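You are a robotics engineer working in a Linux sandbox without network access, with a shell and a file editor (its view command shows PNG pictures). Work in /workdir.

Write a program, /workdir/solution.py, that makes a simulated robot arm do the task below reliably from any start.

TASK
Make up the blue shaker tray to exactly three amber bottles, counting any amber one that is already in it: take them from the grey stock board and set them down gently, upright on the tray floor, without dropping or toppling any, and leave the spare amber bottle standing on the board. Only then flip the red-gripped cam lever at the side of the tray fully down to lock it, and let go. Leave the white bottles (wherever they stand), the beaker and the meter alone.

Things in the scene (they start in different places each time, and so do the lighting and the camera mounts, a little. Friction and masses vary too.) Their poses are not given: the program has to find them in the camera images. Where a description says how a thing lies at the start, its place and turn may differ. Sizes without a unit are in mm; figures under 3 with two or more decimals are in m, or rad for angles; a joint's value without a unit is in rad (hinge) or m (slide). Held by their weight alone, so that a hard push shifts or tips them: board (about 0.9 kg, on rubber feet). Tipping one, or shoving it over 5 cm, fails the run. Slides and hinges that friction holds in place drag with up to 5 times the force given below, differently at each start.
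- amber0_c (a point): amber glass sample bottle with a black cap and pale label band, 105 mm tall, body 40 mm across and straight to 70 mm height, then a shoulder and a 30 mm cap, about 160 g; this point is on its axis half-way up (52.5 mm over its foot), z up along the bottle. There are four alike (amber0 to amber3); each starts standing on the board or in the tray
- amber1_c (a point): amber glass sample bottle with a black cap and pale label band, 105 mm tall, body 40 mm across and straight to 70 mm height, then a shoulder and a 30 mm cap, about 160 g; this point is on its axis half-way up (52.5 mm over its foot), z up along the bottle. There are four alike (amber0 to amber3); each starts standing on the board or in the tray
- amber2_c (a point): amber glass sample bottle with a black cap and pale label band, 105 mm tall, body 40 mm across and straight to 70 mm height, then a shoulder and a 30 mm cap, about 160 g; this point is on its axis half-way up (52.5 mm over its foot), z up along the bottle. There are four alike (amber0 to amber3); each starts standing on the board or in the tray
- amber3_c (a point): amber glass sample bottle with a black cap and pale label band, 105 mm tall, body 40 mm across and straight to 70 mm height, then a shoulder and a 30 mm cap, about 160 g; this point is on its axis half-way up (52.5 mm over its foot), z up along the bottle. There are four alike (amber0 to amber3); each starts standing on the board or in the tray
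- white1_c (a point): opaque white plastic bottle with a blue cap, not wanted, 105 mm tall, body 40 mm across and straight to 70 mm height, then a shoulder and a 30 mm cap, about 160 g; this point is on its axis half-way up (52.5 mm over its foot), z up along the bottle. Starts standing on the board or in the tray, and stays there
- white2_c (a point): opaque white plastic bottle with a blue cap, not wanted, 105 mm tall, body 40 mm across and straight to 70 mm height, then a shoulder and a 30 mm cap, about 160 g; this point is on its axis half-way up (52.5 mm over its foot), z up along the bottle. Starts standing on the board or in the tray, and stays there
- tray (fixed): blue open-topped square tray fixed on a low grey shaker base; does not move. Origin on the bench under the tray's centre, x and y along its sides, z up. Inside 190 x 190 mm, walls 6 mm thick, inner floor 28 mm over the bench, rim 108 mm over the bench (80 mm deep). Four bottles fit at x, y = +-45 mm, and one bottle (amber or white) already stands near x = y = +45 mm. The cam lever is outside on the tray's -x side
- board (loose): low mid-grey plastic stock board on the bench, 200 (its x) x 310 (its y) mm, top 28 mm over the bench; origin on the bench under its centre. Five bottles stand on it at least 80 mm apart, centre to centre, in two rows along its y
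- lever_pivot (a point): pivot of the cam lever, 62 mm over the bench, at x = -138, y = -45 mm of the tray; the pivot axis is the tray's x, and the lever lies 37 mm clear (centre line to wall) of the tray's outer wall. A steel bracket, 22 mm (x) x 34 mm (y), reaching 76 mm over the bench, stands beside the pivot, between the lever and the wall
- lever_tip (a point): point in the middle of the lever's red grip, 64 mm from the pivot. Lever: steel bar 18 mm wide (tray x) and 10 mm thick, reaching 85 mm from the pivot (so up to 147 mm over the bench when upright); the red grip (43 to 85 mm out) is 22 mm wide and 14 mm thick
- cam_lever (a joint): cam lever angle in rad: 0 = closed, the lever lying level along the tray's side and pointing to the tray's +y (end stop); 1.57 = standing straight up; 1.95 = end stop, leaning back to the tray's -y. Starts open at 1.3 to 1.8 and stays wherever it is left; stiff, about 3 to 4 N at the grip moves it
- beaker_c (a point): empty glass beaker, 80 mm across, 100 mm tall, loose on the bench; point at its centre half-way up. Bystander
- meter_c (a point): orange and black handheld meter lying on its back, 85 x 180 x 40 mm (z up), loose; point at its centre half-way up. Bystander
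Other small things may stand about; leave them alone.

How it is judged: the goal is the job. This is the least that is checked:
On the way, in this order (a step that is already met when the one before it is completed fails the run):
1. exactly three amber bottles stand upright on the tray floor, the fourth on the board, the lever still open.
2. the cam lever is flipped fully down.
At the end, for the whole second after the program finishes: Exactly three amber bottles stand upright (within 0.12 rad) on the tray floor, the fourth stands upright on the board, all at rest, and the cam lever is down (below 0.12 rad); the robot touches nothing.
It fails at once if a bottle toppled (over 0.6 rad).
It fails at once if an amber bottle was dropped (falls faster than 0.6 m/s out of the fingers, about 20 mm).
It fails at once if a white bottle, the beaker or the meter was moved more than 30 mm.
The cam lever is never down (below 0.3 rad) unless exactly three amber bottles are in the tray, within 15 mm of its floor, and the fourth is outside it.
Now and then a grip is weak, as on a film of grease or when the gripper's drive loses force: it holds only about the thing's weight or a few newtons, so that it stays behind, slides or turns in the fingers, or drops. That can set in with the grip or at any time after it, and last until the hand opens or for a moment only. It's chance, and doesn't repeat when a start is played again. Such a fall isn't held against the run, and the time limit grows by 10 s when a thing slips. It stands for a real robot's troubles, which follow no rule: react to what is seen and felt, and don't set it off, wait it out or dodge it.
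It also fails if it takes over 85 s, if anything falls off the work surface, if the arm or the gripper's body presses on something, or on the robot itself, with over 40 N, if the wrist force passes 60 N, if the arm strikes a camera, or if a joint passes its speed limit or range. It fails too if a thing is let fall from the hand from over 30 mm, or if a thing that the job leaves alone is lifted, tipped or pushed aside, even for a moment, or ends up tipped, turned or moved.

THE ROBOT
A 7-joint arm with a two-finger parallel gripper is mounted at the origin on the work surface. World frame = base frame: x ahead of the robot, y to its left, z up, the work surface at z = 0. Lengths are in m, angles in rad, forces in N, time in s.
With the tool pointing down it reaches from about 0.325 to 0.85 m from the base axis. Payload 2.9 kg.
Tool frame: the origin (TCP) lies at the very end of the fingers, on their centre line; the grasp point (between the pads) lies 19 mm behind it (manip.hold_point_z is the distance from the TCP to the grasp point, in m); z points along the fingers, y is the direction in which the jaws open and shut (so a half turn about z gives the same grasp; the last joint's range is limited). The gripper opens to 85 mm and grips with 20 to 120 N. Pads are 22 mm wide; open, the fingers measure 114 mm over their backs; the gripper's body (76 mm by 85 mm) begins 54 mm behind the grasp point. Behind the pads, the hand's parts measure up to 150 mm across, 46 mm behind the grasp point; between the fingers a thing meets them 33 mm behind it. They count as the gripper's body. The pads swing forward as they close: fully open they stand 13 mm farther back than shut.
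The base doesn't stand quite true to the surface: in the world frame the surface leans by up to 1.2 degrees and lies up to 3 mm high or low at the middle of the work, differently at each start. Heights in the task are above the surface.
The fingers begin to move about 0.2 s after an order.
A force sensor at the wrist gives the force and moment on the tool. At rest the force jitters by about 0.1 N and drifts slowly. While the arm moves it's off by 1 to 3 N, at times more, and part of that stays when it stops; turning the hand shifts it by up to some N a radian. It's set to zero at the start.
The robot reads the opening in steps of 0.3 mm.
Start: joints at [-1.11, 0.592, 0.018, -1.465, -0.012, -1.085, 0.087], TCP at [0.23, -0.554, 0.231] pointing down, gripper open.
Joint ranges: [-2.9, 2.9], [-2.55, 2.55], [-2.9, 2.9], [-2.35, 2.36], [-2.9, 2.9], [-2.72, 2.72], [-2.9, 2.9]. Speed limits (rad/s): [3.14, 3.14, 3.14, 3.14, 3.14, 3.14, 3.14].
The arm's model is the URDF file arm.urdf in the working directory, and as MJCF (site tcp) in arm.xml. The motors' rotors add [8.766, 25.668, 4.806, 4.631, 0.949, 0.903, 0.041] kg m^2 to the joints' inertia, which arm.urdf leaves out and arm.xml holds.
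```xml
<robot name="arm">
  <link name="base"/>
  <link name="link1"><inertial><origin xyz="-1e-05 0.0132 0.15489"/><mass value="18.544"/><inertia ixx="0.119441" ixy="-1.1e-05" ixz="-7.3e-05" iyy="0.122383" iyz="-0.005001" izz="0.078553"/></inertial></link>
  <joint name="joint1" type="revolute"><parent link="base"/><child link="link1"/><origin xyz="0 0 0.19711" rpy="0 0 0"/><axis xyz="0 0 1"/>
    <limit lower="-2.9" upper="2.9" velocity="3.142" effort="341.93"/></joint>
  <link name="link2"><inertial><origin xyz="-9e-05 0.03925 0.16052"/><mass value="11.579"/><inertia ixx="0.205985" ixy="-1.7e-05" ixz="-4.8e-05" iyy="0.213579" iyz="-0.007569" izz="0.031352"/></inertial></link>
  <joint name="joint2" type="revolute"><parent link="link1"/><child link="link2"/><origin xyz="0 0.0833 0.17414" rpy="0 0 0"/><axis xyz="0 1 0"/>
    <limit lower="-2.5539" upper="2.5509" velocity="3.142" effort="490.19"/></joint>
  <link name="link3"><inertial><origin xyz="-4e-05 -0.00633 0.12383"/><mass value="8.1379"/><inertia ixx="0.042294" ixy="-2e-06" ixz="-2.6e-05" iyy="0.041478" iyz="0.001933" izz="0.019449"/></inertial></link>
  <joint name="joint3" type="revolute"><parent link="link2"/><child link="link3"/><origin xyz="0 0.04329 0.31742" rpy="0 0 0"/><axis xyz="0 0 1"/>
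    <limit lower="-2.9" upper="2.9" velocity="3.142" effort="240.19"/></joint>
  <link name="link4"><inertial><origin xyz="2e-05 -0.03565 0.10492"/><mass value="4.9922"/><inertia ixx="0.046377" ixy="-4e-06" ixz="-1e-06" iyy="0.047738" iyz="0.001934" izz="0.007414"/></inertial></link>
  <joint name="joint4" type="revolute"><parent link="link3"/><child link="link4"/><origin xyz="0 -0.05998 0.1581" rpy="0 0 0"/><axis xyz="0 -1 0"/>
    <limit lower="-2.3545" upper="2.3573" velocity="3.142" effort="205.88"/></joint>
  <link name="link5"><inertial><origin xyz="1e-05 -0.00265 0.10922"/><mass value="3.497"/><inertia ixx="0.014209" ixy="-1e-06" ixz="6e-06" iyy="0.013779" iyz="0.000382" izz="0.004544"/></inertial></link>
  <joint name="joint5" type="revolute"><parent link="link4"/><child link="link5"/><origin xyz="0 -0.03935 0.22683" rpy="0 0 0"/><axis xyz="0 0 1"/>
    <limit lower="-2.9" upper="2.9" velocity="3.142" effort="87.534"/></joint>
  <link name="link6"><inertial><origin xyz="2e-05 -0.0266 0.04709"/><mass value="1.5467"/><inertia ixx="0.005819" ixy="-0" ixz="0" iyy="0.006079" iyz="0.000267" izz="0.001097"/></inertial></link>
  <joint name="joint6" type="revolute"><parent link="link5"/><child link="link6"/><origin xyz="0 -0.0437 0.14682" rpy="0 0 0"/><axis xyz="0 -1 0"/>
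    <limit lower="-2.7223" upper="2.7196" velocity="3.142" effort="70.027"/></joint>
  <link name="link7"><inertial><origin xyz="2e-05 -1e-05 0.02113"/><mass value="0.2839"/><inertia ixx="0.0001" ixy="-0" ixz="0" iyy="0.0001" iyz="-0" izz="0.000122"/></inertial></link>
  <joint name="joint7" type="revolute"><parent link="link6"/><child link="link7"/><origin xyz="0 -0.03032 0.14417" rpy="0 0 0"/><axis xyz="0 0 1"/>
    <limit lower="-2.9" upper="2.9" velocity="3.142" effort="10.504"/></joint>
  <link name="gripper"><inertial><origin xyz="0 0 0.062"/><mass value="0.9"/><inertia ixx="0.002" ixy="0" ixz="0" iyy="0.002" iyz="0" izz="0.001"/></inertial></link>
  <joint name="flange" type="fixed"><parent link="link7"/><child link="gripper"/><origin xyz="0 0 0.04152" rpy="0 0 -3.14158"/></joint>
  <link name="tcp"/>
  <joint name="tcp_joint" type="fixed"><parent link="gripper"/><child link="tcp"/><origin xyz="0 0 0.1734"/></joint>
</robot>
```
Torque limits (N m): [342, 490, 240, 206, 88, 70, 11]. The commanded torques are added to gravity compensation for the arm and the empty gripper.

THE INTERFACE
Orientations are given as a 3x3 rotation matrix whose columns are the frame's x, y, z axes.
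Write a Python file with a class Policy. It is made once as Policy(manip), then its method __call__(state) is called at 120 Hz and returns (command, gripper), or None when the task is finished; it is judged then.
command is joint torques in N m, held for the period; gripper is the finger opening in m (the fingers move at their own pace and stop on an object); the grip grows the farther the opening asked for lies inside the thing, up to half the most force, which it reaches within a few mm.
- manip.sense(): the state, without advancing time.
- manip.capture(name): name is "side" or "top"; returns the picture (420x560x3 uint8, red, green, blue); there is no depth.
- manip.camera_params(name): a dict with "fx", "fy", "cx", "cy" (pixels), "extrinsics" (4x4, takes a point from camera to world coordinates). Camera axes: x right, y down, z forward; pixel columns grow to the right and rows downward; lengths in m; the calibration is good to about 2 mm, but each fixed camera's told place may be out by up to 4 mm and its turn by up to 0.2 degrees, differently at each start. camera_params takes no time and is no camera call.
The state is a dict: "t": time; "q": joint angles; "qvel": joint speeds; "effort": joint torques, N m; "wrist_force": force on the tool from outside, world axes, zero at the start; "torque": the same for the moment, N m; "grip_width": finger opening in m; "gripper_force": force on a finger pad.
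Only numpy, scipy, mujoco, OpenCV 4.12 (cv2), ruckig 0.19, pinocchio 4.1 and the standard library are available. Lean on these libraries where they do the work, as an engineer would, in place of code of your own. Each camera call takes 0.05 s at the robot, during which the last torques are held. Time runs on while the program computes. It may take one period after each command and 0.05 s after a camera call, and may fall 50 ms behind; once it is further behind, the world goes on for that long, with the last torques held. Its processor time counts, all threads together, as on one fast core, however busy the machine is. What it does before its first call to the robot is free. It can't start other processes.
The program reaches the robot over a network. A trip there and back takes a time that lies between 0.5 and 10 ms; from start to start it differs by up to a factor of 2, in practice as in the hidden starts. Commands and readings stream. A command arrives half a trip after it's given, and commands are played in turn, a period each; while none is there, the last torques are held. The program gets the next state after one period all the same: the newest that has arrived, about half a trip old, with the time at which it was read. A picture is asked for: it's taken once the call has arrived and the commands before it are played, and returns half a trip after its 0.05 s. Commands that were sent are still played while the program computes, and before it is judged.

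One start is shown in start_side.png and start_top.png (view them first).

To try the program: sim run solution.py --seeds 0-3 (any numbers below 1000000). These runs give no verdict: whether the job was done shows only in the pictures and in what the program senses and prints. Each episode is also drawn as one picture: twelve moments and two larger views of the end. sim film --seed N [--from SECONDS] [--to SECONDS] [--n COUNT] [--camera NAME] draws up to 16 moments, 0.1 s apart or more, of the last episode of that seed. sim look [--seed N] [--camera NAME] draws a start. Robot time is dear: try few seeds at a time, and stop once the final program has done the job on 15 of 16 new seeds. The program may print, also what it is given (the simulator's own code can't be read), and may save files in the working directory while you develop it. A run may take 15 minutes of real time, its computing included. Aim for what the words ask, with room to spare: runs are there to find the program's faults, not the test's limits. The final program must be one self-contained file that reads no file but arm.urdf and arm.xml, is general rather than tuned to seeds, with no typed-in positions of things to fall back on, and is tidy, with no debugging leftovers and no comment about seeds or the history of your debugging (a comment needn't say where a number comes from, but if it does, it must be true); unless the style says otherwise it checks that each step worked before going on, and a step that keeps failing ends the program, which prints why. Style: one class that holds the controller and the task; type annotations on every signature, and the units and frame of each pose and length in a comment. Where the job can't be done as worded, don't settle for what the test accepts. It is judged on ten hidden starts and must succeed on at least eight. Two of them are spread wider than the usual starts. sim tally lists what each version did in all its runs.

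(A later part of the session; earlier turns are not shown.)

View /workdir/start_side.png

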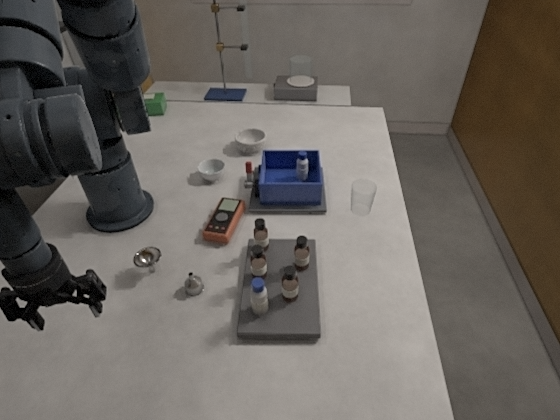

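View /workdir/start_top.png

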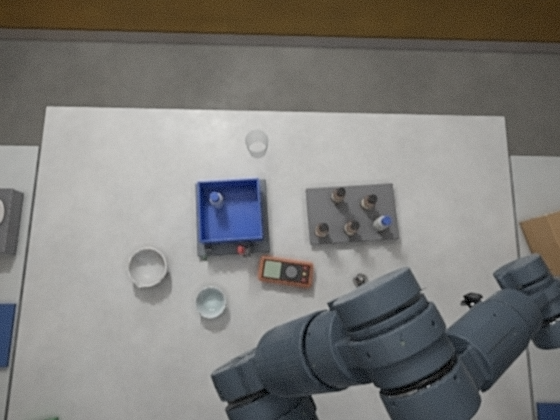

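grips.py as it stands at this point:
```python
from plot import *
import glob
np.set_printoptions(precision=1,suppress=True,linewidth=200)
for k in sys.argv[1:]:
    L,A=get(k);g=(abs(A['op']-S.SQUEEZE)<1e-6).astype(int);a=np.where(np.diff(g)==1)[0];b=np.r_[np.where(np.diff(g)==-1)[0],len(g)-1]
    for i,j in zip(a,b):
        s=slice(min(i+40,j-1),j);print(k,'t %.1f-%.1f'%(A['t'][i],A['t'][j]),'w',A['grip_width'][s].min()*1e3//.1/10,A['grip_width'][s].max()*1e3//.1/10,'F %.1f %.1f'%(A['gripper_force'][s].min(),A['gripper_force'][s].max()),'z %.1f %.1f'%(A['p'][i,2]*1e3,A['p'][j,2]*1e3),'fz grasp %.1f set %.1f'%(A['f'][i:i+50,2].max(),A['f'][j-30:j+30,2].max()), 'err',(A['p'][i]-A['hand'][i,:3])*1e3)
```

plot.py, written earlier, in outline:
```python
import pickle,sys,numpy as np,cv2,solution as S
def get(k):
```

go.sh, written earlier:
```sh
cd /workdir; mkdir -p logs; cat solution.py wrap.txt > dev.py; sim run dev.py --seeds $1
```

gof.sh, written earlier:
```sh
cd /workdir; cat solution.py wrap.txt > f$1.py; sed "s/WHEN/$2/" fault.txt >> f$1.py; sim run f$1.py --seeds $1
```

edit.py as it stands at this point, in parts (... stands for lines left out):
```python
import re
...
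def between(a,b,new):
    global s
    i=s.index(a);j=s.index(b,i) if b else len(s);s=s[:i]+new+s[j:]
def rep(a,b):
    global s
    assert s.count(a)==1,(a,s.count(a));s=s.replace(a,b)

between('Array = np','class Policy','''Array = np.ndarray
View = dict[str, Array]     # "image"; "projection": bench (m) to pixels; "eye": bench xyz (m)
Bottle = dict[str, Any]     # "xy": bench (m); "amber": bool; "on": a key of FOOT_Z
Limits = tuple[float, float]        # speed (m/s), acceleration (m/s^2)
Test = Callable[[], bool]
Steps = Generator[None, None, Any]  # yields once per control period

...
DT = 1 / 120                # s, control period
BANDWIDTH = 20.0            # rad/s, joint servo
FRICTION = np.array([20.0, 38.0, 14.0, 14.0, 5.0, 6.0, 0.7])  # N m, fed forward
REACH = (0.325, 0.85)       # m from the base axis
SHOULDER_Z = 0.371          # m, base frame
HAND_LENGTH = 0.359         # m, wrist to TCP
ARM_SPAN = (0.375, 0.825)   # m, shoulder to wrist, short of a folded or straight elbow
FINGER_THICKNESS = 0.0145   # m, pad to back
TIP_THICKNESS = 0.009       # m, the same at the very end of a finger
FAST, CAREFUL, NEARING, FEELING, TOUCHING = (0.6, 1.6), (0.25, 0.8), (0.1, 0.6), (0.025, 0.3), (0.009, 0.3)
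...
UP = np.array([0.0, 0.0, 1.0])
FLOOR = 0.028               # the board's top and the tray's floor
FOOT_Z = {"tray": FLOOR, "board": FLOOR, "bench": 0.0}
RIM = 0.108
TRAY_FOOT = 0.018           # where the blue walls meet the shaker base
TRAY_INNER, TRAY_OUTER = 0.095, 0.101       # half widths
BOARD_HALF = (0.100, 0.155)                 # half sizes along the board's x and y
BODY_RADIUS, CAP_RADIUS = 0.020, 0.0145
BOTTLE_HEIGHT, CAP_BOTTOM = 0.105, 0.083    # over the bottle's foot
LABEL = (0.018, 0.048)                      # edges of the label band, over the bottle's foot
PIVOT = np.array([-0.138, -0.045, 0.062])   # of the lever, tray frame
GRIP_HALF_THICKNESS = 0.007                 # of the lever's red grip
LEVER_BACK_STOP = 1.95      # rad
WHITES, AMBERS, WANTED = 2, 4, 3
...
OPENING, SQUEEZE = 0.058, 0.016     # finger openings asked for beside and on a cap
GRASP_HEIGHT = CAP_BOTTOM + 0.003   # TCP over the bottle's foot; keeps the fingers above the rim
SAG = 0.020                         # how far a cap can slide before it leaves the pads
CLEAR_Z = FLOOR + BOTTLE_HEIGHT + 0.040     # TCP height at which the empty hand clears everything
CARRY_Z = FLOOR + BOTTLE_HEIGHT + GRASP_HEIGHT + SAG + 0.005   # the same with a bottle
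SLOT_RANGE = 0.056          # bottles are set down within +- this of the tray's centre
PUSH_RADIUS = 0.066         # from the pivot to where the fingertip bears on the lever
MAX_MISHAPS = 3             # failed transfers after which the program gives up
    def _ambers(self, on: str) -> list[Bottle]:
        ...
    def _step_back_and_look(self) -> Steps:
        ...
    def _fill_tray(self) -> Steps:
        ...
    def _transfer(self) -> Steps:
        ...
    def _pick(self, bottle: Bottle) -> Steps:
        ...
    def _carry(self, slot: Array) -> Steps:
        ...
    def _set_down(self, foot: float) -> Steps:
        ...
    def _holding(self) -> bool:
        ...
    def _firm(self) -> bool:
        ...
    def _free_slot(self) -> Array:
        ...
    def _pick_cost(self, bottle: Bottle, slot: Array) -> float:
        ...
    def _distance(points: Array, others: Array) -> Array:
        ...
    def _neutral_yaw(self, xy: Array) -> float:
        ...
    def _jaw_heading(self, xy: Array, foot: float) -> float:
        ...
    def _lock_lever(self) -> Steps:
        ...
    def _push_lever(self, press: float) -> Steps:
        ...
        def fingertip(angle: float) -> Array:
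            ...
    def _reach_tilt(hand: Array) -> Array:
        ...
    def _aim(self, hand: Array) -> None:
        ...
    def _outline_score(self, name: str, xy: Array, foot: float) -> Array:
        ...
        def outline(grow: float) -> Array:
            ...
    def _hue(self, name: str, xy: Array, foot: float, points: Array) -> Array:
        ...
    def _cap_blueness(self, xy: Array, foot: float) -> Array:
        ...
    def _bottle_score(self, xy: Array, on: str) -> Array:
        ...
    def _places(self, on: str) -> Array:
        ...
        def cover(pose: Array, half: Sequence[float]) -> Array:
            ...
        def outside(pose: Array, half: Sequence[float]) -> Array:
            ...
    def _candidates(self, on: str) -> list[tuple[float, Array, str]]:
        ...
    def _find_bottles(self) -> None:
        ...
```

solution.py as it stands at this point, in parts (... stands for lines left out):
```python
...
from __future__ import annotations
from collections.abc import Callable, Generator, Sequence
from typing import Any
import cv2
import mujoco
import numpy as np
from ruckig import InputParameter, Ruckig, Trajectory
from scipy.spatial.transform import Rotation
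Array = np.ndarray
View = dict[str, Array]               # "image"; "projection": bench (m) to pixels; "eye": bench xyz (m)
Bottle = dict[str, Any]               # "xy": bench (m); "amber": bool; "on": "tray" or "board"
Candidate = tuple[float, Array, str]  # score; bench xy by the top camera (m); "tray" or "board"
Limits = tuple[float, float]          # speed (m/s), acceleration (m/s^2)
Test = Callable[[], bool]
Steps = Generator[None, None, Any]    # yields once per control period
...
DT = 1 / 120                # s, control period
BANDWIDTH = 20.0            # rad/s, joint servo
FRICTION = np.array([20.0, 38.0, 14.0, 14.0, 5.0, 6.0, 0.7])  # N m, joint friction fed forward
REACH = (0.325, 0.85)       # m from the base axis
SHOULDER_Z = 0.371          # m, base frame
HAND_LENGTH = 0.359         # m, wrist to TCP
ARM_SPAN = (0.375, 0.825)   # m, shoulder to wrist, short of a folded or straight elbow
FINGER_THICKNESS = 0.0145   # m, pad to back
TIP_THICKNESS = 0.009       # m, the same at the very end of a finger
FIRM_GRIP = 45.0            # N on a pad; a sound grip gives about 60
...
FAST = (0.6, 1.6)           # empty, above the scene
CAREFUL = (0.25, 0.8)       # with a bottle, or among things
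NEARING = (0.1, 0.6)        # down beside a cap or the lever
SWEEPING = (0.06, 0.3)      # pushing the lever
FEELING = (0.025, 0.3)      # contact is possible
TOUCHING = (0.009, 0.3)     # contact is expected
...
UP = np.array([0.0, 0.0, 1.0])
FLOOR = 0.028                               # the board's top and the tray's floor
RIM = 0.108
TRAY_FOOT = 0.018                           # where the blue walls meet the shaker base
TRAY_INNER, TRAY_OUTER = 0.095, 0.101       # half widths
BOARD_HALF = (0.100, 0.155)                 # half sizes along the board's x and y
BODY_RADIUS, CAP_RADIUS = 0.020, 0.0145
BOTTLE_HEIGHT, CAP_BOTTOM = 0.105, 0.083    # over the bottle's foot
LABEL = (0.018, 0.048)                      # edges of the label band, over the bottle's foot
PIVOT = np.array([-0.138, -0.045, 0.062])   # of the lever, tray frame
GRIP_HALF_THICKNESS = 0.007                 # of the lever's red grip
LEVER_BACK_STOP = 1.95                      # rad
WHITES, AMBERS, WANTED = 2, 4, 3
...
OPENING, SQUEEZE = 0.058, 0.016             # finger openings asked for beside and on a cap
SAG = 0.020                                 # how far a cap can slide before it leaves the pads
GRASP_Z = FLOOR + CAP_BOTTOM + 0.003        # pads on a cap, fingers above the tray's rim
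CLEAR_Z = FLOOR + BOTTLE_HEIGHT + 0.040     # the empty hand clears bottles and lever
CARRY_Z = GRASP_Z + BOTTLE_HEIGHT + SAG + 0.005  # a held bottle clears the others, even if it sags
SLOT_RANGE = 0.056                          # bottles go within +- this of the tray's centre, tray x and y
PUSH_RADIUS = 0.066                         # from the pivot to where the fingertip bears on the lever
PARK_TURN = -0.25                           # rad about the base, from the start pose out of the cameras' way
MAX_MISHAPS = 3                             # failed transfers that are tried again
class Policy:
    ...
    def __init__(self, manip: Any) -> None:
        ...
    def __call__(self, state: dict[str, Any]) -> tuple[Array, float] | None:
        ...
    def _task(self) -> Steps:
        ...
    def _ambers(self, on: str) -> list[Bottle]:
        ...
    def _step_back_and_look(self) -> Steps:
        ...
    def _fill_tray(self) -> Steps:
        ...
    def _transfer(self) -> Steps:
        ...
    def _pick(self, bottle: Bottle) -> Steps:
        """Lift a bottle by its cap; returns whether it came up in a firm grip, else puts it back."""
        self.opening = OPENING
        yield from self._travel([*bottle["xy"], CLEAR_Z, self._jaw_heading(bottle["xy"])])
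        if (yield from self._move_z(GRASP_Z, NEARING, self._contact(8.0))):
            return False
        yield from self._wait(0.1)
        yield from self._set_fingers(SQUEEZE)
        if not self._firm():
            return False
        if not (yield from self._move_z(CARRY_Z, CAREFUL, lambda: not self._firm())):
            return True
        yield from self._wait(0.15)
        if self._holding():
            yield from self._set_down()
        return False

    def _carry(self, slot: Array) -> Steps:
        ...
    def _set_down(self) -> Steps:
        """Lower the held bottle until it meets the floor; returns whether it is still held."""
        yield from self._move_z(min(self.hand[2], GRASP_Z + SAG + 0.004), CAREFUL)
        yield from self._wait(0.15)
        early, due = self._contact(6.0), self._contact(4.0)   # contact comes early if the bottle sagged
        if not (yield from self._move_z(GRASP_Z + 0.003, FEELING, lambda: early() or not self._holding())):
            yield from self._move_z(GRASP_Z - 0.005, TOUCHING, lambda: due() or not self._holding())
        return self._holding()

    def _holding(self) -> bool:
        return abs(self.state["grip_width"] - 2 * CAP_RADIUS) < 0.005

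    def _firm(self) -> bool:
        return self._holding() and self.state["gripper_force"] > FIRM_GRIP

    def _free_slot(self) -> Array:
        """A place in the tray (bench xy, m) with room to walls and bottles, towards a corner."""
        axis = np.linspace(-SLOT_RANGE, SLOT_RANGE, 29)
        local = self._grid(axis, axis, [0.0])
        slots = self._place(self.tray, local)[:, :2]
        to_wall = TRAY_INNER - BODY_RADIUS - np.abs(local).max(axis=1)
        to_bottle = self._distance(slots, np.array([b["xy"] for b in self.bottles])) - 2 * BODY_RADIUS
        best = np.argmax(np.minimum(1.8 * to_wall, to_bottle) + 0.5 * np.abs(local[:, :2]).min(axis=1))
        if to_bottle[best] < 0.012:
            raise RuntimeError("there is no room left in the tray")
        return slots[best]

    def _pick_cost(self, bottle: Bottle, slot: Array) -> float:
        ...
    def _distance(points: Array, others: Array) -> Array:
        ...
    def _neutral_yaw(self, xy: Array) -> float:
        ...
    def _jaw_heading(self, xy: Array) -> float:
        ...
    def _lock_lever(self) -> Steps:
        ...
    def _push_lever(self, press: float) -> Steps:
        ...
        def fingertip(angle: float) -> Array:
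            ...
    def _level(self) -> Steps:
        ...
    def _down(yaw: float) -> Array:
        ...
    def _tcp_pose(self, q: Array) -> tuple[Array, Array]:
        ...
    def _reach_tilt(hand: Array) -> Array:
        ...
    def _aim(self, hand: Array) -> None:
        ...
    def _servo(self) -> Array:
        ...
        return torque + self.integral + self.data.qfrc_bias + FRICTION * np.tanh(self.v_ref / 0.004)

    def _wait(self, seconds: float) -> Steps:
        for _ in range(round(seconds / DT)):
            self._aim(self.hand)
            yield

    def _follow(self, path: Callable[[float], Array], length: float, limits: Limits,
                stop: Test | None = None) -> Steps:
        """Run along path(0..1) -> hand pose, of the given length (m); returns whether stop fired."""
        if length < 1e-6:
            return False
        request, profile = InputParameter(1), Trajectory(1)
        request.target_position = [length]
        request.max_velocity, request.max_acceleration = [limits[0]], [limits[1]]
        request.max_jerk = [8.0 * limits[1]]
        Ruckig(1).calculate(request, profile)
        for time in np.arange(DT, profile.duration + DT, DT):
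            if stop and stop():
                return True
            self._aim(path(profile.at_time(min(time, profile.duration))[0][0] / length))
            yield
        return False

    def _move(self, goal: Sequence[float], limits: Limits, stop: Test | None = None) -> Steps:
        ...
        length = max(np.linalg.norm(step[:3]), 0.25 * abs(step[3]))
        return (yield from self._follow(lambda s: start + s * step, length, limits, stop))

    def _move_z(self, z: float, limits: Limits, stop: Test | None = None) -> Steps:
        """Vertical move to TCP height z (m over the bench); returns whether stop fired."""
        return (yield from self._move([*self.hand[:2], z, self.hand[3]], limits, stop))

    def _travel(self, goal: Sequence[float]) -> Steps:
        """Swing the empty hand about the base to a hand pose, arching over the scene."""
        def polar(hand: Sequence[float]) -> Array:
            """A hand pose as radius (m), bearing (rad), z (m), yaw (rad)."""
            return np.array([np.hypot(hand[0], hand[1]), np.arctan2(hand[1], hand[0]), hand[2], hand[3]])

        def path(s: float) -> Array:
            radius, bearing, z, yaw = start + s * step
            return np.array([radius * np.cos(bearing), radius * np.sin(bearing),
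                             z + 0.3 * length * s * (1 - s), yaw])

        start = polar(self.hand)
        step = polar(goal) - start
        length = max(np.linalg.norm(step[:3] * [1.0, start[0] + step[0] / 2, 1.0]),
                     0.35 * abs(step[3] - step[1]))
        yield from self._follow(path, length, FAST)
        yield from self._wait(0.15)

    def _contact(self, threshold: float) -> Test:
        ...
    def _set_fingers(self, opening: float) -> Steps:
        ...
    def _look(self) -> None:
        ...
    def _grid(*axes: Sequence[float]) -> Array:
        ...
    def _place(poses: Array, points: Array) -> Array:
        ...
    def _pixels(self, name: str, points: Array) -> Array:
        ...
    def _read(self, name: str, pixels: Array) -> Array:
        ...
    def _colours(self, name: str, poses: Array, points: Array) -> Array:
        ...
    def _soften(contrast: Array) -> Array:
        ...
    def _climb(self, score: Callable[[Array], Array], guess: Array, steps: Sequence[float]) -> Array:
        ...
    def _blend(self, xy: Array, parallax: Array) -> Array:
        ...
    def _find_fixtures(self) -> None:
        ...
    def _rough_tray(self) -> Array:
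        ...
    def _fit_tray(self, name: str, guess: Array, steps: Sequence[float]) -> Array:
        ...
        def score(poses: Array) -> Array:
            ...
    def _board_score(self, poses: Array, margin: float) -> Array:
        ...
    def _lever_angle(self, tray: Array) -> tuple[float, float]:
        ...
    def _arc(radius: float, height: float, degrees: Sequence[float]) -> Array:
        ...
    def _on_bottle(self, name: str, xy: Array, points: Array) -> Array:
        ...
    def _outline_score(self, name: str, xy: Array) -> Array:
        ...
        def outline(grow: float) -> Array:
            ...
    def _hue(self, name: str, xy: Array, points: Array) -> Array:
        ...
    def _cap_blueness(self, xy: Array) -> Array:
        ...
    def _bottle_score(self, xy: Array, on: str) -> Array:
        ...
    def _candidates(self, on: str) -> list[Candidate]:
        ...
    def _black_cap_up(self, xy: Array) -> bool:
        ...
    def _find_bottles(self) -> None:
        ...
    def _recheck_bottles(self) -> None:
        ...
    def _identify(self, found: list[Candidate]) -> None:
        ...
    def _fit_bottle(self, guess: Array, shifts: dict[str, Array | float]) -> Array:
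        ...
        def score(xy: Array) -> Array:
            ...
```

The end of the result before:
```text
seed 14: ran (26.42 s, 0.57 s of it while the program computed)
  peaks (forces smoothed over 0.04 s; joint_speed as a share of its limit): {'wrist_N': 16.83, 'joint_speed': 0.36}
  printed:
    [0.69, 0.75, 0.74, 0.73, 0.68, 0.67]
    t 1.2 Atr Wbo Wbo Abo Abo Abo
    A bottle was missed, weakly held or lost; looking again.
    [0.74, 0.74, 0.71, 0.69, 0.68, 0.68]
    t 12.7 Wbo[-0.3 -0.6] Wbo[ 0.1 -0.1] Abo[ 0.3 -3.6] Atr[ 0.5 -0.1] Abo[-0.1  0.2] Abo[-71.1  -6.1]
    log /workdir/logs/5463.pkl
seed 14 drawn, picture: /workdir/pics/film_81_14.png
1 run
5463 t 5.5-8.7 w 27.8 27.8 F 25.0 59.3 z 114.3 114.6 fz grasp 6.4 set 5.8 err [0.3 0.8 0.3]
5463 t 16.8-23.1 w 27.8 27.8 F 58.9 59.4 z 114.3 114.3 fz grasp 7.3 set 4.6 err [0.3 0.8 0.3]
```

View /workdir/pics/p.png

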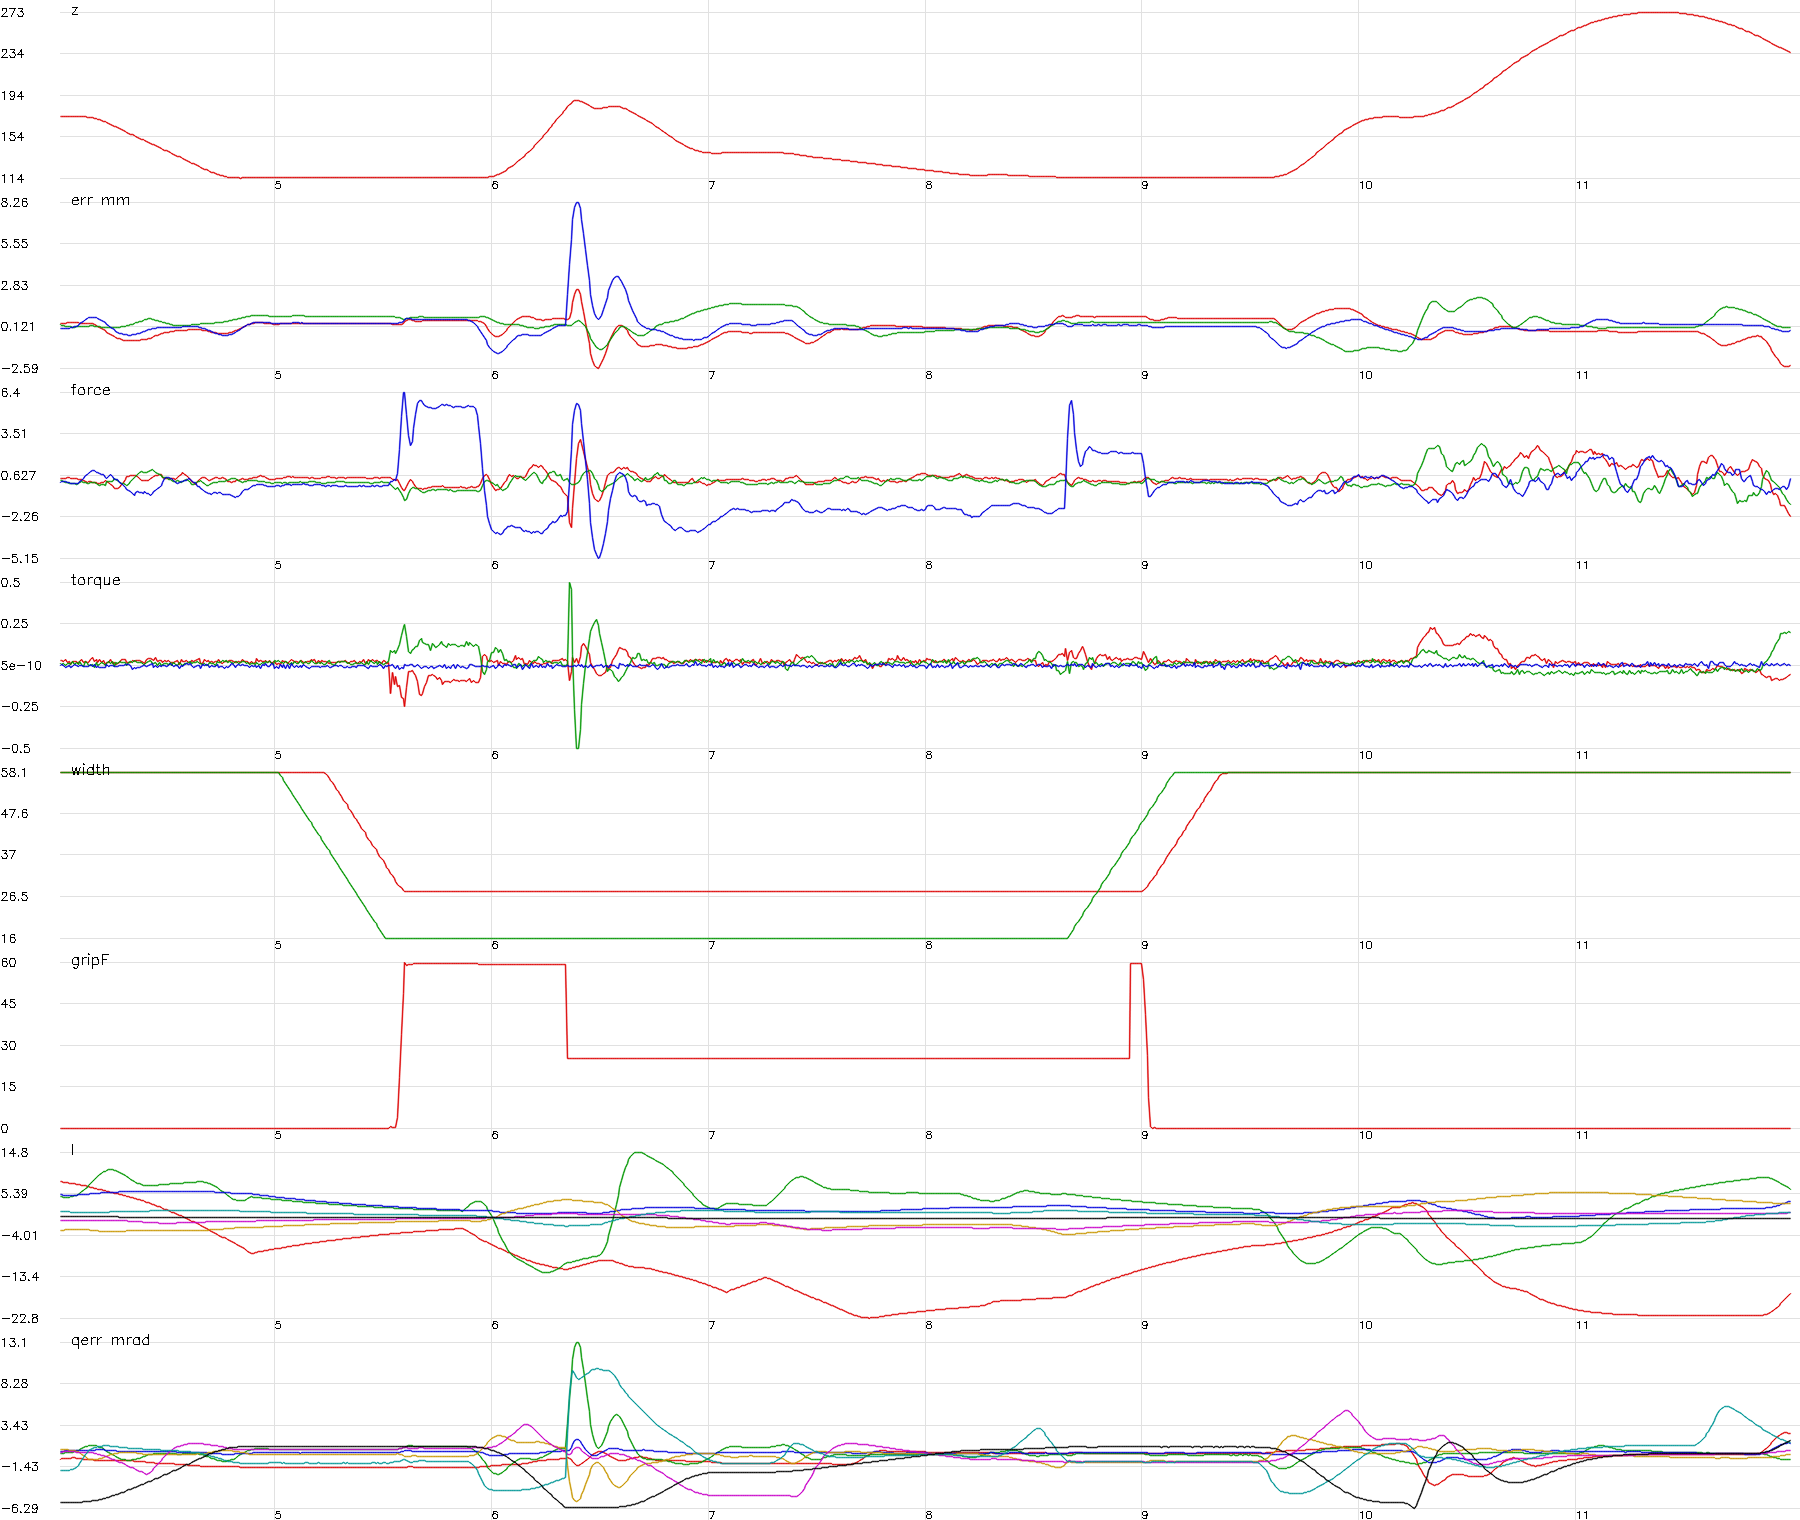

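```bash
cd /workdir; cat > edit7.py <<'E'
exec(open('edit.py').read().split("between('Array = np'")[0])
between('    def _follow','        if length < 1e-6','''    def _follow(self, path: Callable[[float], Array], length: float, limits: Limits,
                stop: Test | None = None, coast: bool = False) -> Steps:
        """Run along path(0..1) -> hand pose, of the given length (m); returns whether stop fired.

        The hand halts at once when stop fires, or with coast set, without a jolt.
        """
''')
between('        for time in np.arange(DT','    def _travel','''        distance = speed = 0.0
        for time in np.arange(DT, profile.duration + DT, DT):
            if stop and stop():
                break
            (distance,), (speed,), _ = profile.at_time(min(time, profile.duration))
            self._aim(path(distance / length))
            yield
        else:
            return False
        while coast and speed > 0.0:
            distance, speed = min(distance + speed * DT, length), speed - 1.5 * limits[1] * DT
            self._aim(path(distance / length))
            yield
        return True

    def _move(self, goal: Sequence[float], limits: Limits, stop: Test | None = None,
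              coast: bool = False) -> Steps:
        """Straight move to a hand pose; returns whether stop fired."""
        start, step = self.hand, np.asarray(goal) - self.hand
        length = max(np.linalg.norm(step[:3]), 0.25 * abs(step[3]))
        return (yield from self._follow(lambda s: start + s * step, length, limits, stop, coast))

    def _move_z(self, z: float, limits: Limits, stop: Test | None = None, coast: bool = False) -> Steps:
        """Vertical move to TCP height z (m over the bench); returns whether stop fired."""
        return (yield from self._move([*self.hand[:2], z, self.hand[3]], limits, stop, coast))

''')
rep('lambda: not self._firm())):','lambda: not self._firm(), coast=True)):')
rep('''        yield from self._wait(0.15)
        if self._holding():''','''        if self._holding():''')
open('solution.py','w').write(s)
E
python edit7.py; sed -i "s/s\['t'\] > 25/s['t'] > 10.2/" fault.txt;  bash gof.sh 14 x > o.txt; k=$(grep -o 'logs/[0-9]*' o.txt | cut -d/ -f2); python grips.py $k; python -c "
from plot import *
L,A=get($k);m=(A['t']>6.2)&(A['t']<7.2);print(A['f'][m,2][::4].round(1),(A['p'][m,2][::4]*1e3).round())"; sim run solution.py --seeds 300-307
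```

```text
6389 t 5.5-8.8 w 27.8 27.8 F 25.0 59.4 z 114.3 114.5 fz grasp 6.5 set 5.9 err [0.3 0.8 0.3]
[-3.3 -3.2 -2.6 -2.3 -2.2 -1.   0.2  0.8  0.1 -0.6 -0.7 -1.1 -1.9 -1.9
 -0.5  0.2 -0.1 -0.8 -2.  -2.4 -2.2 -2.5 -2.5 -2.7 -2.8 -3.2 -3.3 -3.
 -2.7 -2.6] [149. 157. 166. 174. 182. 190. 197. 202. 205. 206. 207. 207. 207. 206.
 206. 204. 201. 196. 191. 185. 179. 172. 166. 159. 154. 149. 145. 142.
 140. 139.]
seed 300: ran (45.3 s, 0.47 s of it while the program computed)
  peaks (forces smoothed over 0.04 s; joint_speed as a share of its limit): {'wrist_N': 31.69, 'joint_speed': 0.38}
  printed:
    Done: three amber bottles stand in the tray and the lever is down.
seed 301: ran (34.87 s, 0.48 s of it while the program computed)
  peaks (forces smoothed over 0.04 s; joint_speed as a share of its limit): {'wrist_N': 32.44, 'joint_speed': 0.41}
  printed:
    Done: three amber bottles stand in the tray and the lever is down.
seed 302: ran (45.78 s, 0.48 s of it while the program computed)
  peaks (forces smoothed over 0.04 s; joint_speed as a share of its limit): {'wrist_N': 32.82, 'joint_speed': 0.43}
  printed:
    Done: three amber bottles stand in the tray and the lever is down.
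seed 303: ran (44.95 s, 0.62 s of it while the program computed)
  peaks (forces smoothed over 0.04 s; joint_speed as a share of its limit): {'wrist_N': 32.62, 'joint_speed': 0.36}
  printed:
    A bottle was missed, weakly held or lost; looking again.
    Done: three amber bottles stand in the tray and the lever is down.
seed 304: ran (45.24 s, 0.62 s of it while the program computed)
  peaks (forces smoothed over 0.04 s; joint_speed as a share of its limit): {'wrist_N': 29.48, 'joint_speed': 0.54}
  printed:
    A bottle was missed, weakly held or lost; looking again.
    Done: three amber bottles stand in the tray and the lever is down.
seed 305: ran (45.41 s, 0.47 s of it while the program computed)
  peaks (forces smoothed over 0.04 s; joint_speed as a share of its limit): {'wrist_N': 31.62, 'joint_speed': 0.55}
  printed:
    Done: three amber bottles stand in the tray and the lever is down.
seed 306: ran (44.71 s, 0.6 s of it while the program computed)
  peaks (forces smoothed over 0.04 s; joint_speed as a share of its limit): {'wrist_N': 28.76, 'joint_speed': 0.38}
  printed:
    A bottle was missed, weakly held or lost; looking again.
    Done: three amber bottles stand in the tray and the lever is down.
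seed 307: ran (44.48 s, 0.65 s of it while the program computed)
  peaks (forces smoothed over 0.04 s; joint_speed as a share of its limit): {'wrist_N': 30.04, 'joint_speed': 0.41}
  printed:
    A bottle was missed, weakly held or lost; looking again.
    Done: three amber bottles stand in the tray and the lever is down.
seed 300 drawn, picture: /workdir/pics/film_90_300.png
seed 301 drawn, picture: /workdir/pics/film_90_301.png
seed 302 drawn, picture: /workdir/pics/film_90_302.png
seed 303 drawn, picture: /workdir/pics/film_90_303.png
seed 304 drawn, picture: /workdir/pics/film_90_304.png
seed 305 drawn, picture: /workdir/pics/film_90_305.png
seed 306 drawn, picture: /workdir/pics/film_90_306.png
seed 307 drawn, picture: /workdir/pics/film_90_307.png
8 run
```

```bash
cd /workdir; sim film --seed 303 --from 4.5 --to 9 --n 16; sim film --seed 306 --from 3 --to 25 --n 16;  bash go.sh 306-307 | tee o.txt; python grips.py $(grep -o 'logs/[0-9]*' o.txt | cut -d/ -f2)
```

```text
picture: /workdir/pics/part_2_303.png
picture: /workdir/pics/part_3_306.png
seed 306: ran (35.71 s, 0.61 s of it while the program computed)
  peaks (forces smoothed over 0.04 s; joint_speed as a share of its limit): {'wrist_N': 28.78, 'joint_speed': 0.38}
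  printed:
    [0.78, 0.74, 0.68, 0.55, 0.51, 0.48]
    t 1.2 Atr Wbo Wbo Abo Abo Abo
    [0.74, 0.73, 0.67, 0.67, 0.61, 0.59]
    t 24.8 Atr[-0.3 -0.1] Wbo[-0.1 -1.5] Atr[ 0.1 -1.6] Wbo[-0.7 -3.3] Atr[-0.6  2.4] Abo[-0.9  1.4]
    lever True z 70.9
    Done: three amber bottles stand in the tray and the lever is down.
    log /workdir/logs/17249.pkl
seed 307: ran (36.13 s, 0.62 s of it while the program computed)
  peaks (forces smoothed over 0.04 s; joint_speed as a share of its limit): {'wrist_N': 30.15, 'joint_speed': 0.37}
  printed:
    [0.62, 0.72, 0.69, 0.66, 0.65, 0.65]
    t 1.2 Atr Wbo Abo Abo Wbo Abo
    [0.72, 0.66, 0.64, 0.64, 0.61, 0.59]
    t 23.8 Wbo[-1.3  2. ] Abo[-1.3  3.2] Atr[ 3.  -3.2] Wbo[-1.5  3.1] Atr[-0.4  2.8] Atr[0.5 0.4]
    lever True z 67.6
    Done: three amber bottles stand in the tray and the lever is down.
    log /workdir/logs/17248.pkl
seed 306 drawn, picture: /workdir/pics/film_92_306.png
seed 307 drawn, picture: /workdir/pics/film_92_307.png
2 run
17249 t 5.8-11.3 w 28.1 28.1 F 59.0 59.8 z 114.4 114.3 fz grasp 6.2 set 6.8 err [0.3 0.8 0.4]
17249 t 15.6-21.2 w 28.1 28.1 F 59.1 59.6 z 114.2 114.1 fz grasp 6.5 set 4.0 err [-0.2  1.   0.2]
17248 t 4.8-9.6 w 27.1 29.3 F 10.9 64.4 z 114.3 119.5 fz grasp 6.1 set 11.6 err [ 0.4 -0.2  0.3]
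17248 t 13.8-19.8 w 27.8 27.8 F 59.1 60.4 z 114.3 114.1 fz grasp 5.5 set 6.1 err [0.9 0.9 0.3]
```

```bash
cd /workdir; python plot.py 17248 4 12
```

View /workdir/pics/p.png

View /workdir/pics/part_2_303.png

View /workdir/pics/part_3_306.png

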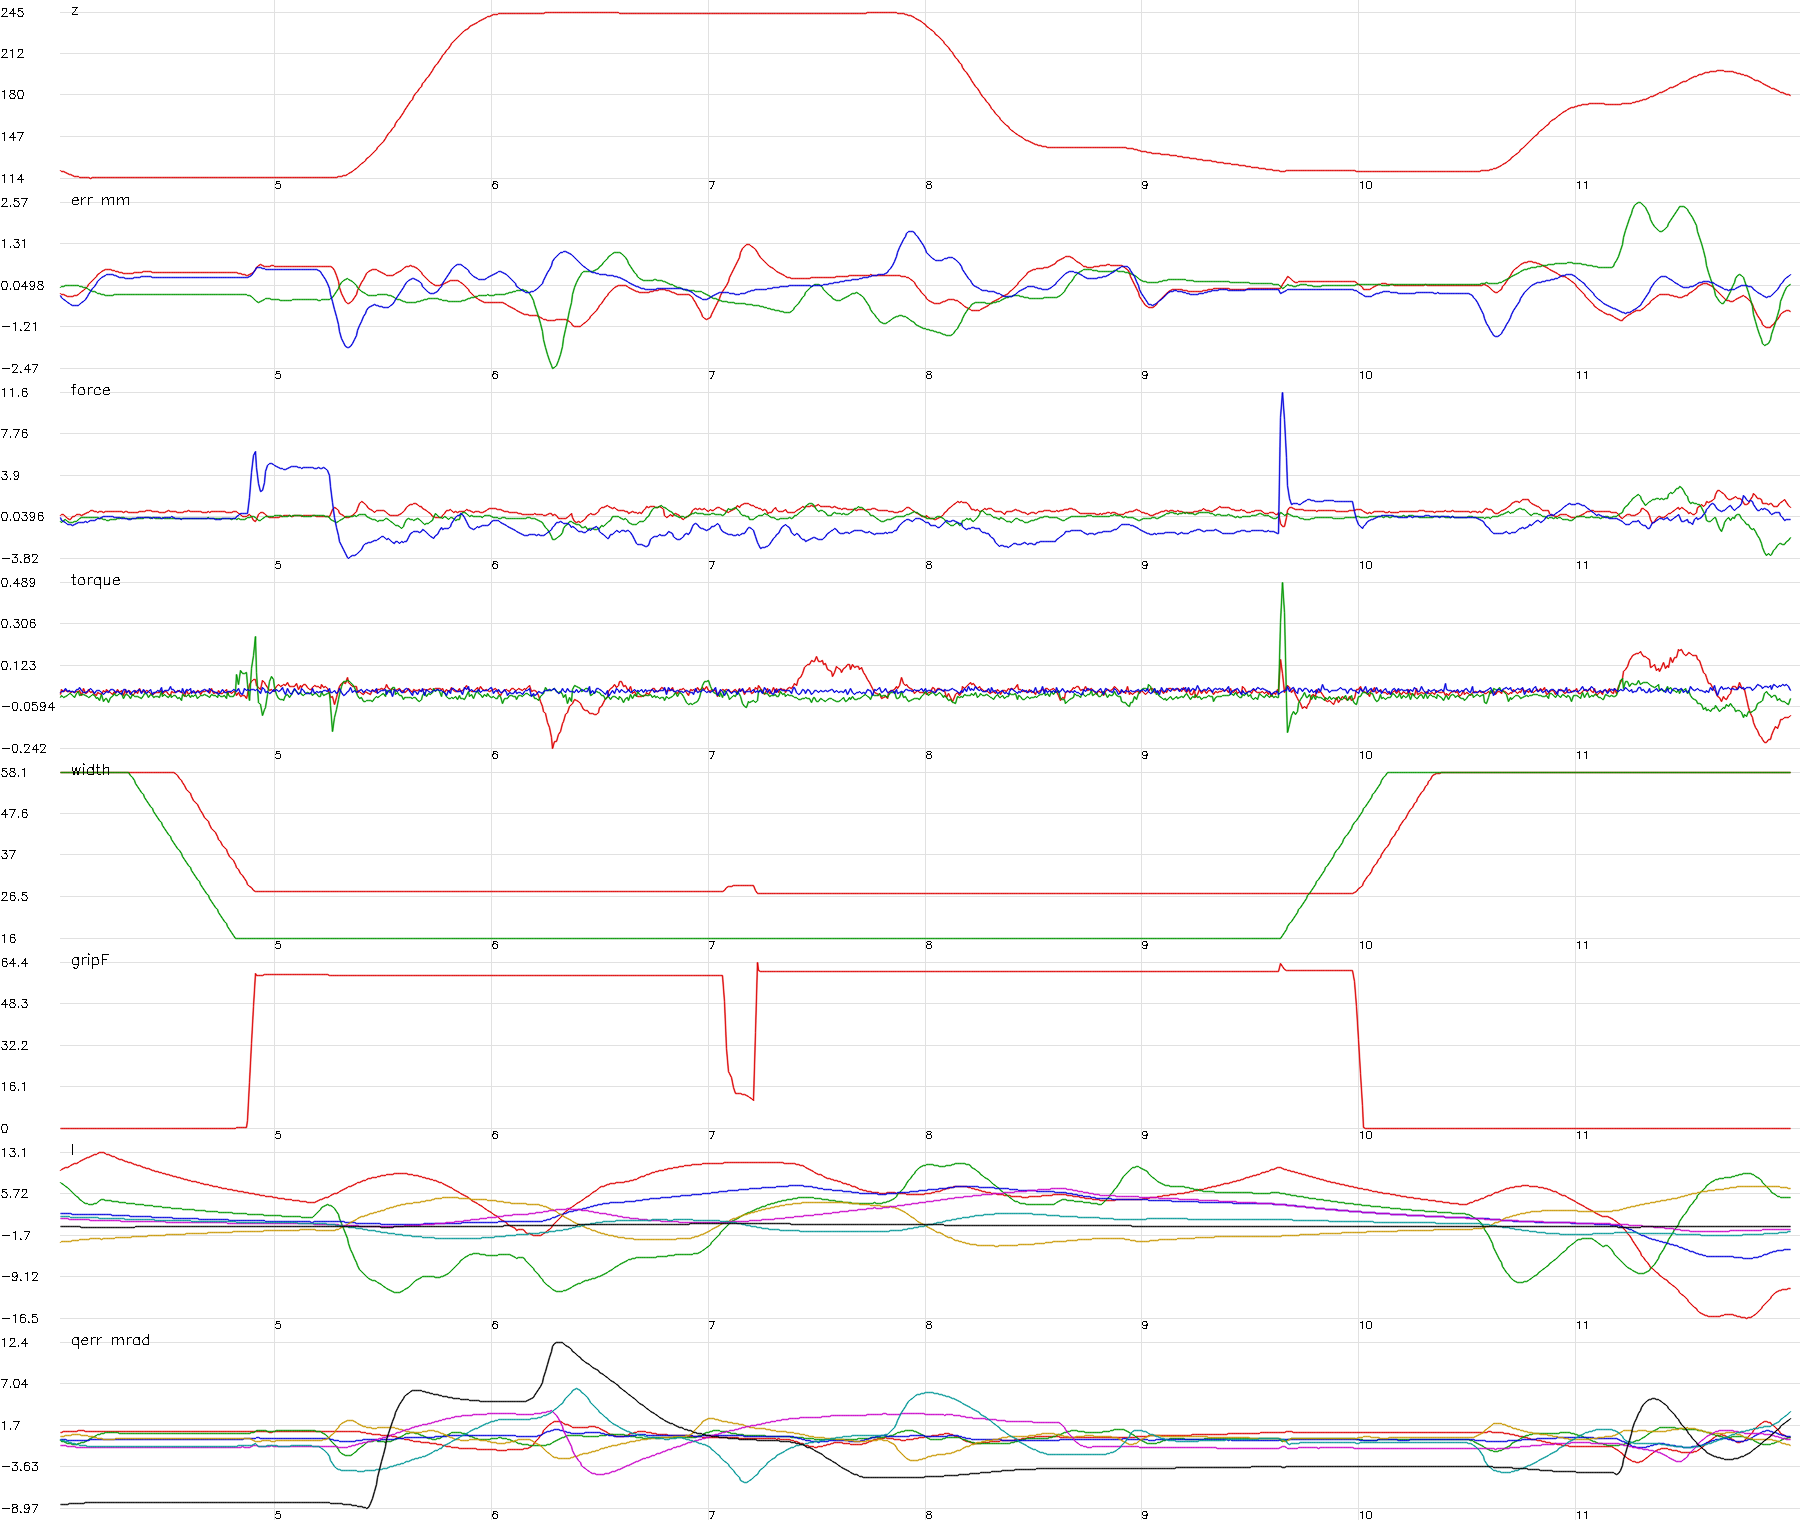

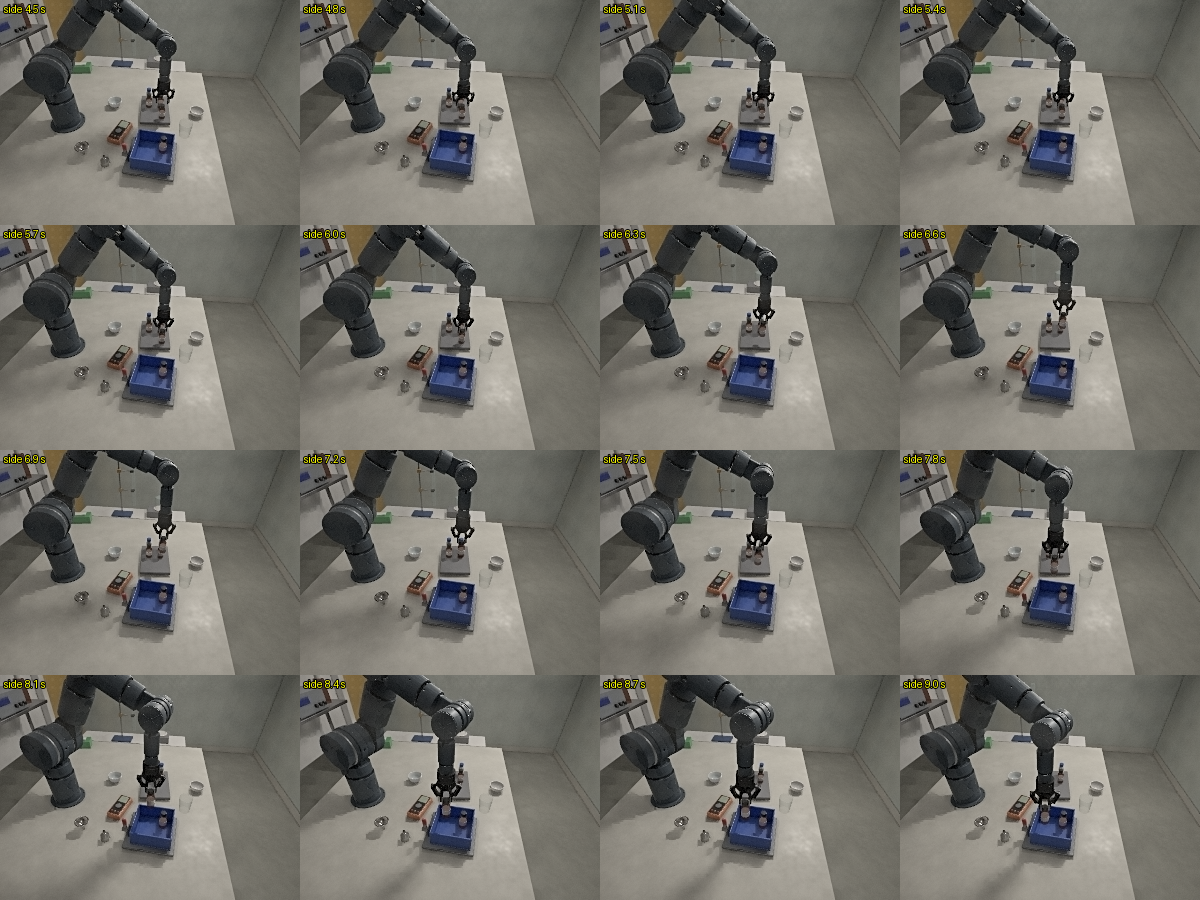

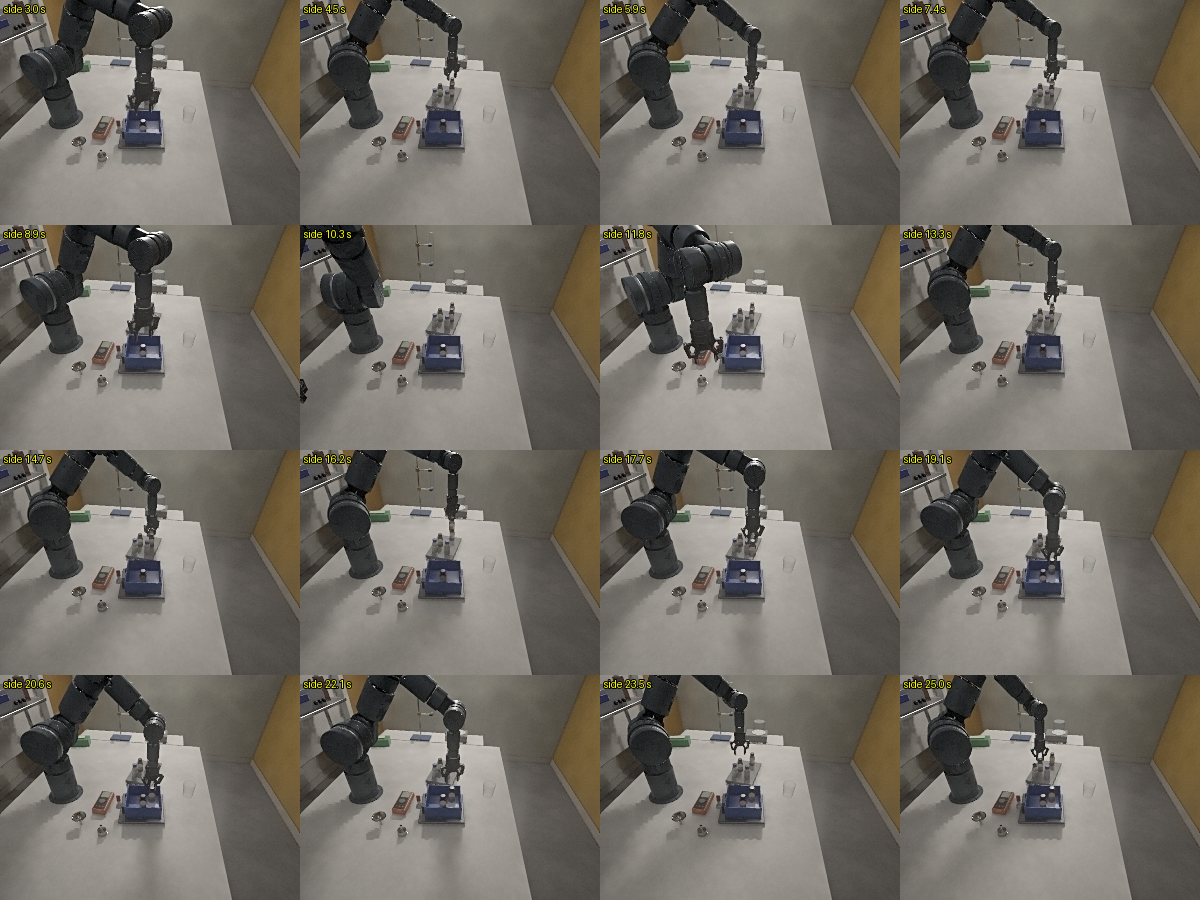

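```bash
cd /workdir; cat > edit8.py <<'E'
exec(open('edit.py').read().split("between('Array = np'")[0])
between('    def _holding','    def _free_slot','''    def _holding(self) -> bool:
        """Whether anything keeps the fingers from closing to the opening asked for."""
        return self.state["grip_width"] > SQUEEZE + 0.003

    def _firm(self) -> bool:
        """Whether the pads sit on a cap with their full force."""
        on_cap = abs(self.state["grip_width"] - 2 * CAP_RADIUS) < 0.005
        return on_cap and self.state["gripper_force"] > FIRM_GRIP

''')
rep('''due() or not self._holding())
''','''due() or not self._holding())
        elif self._holding():
            print("The bottle had slid in the fingers and met the floor early.")
''')
open('solution.py','w').write(s)
E
python edit8.py; sed -n '/def _pick(/,/def _free_slot/p' solution.py; awk 'length>110' solution.py; grep -n -i "dbg\|seed" solution.py; sim run solution.py --seeds 400-407 | grep -v "drawn\|printed"
```

```text
    def _pick(self, bottle: Bottle) -> Steps:
        """Lift a bottle by its cap; returns whether it came up in a firm grip, else puts it back."""
        self.opening = OPENING
        yield from self._travel([*bottle["xy"], CLEAR_Z, self._jaw_heading(bottle["xy"])])
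        if (yield from self._move_z(GRASP_Z, NEARING, self._contact(8.0))):
            return False
        yield from self._wait(0.1)
        yield from self._set_fingers(SQUEEZE)
        if not self._firm():
            return False
        if not (yield from self._move_z(CARRY_Z, CAREFUL, lambda: not self._firm(), coast=True)):
            return True
        if self._holding():
            yield from self._set_down()
        return False

    def _carry(self, slot: Array) -> Steps:
        """Take the held bottle to a slot (bench xy, m); returns whether it is standing there."""
        yield from self._move([*slot, CARRY_Z, self._jaw_heading(slot)], CAREFUL)
        return self._holding() and (yield from self._set_down())

    def _set_down(self) -> Steps:
        """Lower the held bottle until it meets the floor; returns whether it is still held."""
        yield from self._move_z(min(self.hand[2], GRASP_Z + SAG + 0.004), CAREFUL)
        yield from self._wait(0.15)
        early, due = self._contact(6.0), self._contact(4.0)   # contact comes early if the bottle sagged
        if not (yield from self._move_z(GRASP_Z + 0.003, FEELING, lambda: early() or not self._holding())):
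            yield from self._move_z(GRASP_Z - 0.005, TOUCHING, lambda: due() or not self._holding())
        elif self._holding():
            print("The bottle had slid in the fingers and met the floor early.")
        return self._holding()

    def _holding(self) -> bool:
        """Whether anything keeps the fingers from closing to the opening asked for."""
        return self.state["grip_width"] > SQUEEZE + 0.003

    def _firm(self) -> bool:
        """Whether the pads sit on a cap with their full force."""
        on_cap = abs(self.state["grip_width"] - 2 * CAP_RADIUS) < 0.005
        return on_cap and self.state["gripper_force"] > FIRM_GRIP

    def _free_slot(self) -> Array:
seed 400: ran (45.6 s, 0.5 s of it while the program computed)
  peaks (forces smoothed over 0.04 s; joint_speed as a share of its limit): {'wrist_N': 30.0, 'joint_speed': 0.56}
    Done: three amber bottles stand in the tray and the lever is down.
seed 401: ran (37.7 s, 0.45 s of it while the program computed)
  peaks (forces smoothed over 0.04 s; joint_speed as a share of its limit): {'wrist_N': 30.84, 'joint_speed': 0.37}
    The bottle had slid in the fingers and met the floor early.
    Done: three amber bottles stand in the tray and the lever is down.
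seed 402: ran (62.84 s, 0.92 s of it while the program computed)
  peaks (forces smoothed over 0.04 s; joint_speed as a share of its limit): {'wrist_N': 30.15, 'joint_speed': 0.36}
    A bottle was missed, weakly held or lost; looking again.
    A bottle was missed, weakly held or lost; looking again.
    A bottle was missed, weakly held or lost; looking again.
    Done: three amber bottles stand in the tray and the lever is down.
seed 403: ran (35.58 s, 0.48 s of it while the program computed)
  peaks (forces smoothed over 0.04 s; joint_speed as a share of its limit): {'wrist_N': 29.99, 'joint_speed': 0.36}
    Done: three amber bottles stand in the tray and the lever is down.
seed 404: ran (36.4 s, 0.46 s of it while the program computed)
  peaks (forces smoothed over 0.04 s; joint_speed as a share of its limit): {'wrist_N': 29.89, 'joint_speed': 0.39}
    Done: three amber bottles stand in the tray and the lever is down.
seed 405: ran (35.2 s, 0.47 s of it while the program computed)
  peaks (forces smoothed over 0.04 s; joint_speed as a share of its limit): {'wrist_N': 29.67, 'joint_speed': 0.43}
    Done: three amber bottles stand in the tray and the lever is down.
seed 406: ran (46.18 s, 0.44 s of it while the program computed)
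  peaks (forces smoothed over 0.04 s; joint_speed as a share of its limit): {'wrist_N': 29.27, 'joint_speed': 0.37}
    Done: three amber bottles stand in the tray and the lever is down.
seed 407: ran (36.73 s, 0.45 s of it while the program computed)
  peaks (forces smoothed over 0.04 s; joint_speed as a share of its limit): {'wrist_N': 29.82, 'joint_speed': 0.39}
    Done: three amber bottles stand in the tray and the lever is down.
8 run
```

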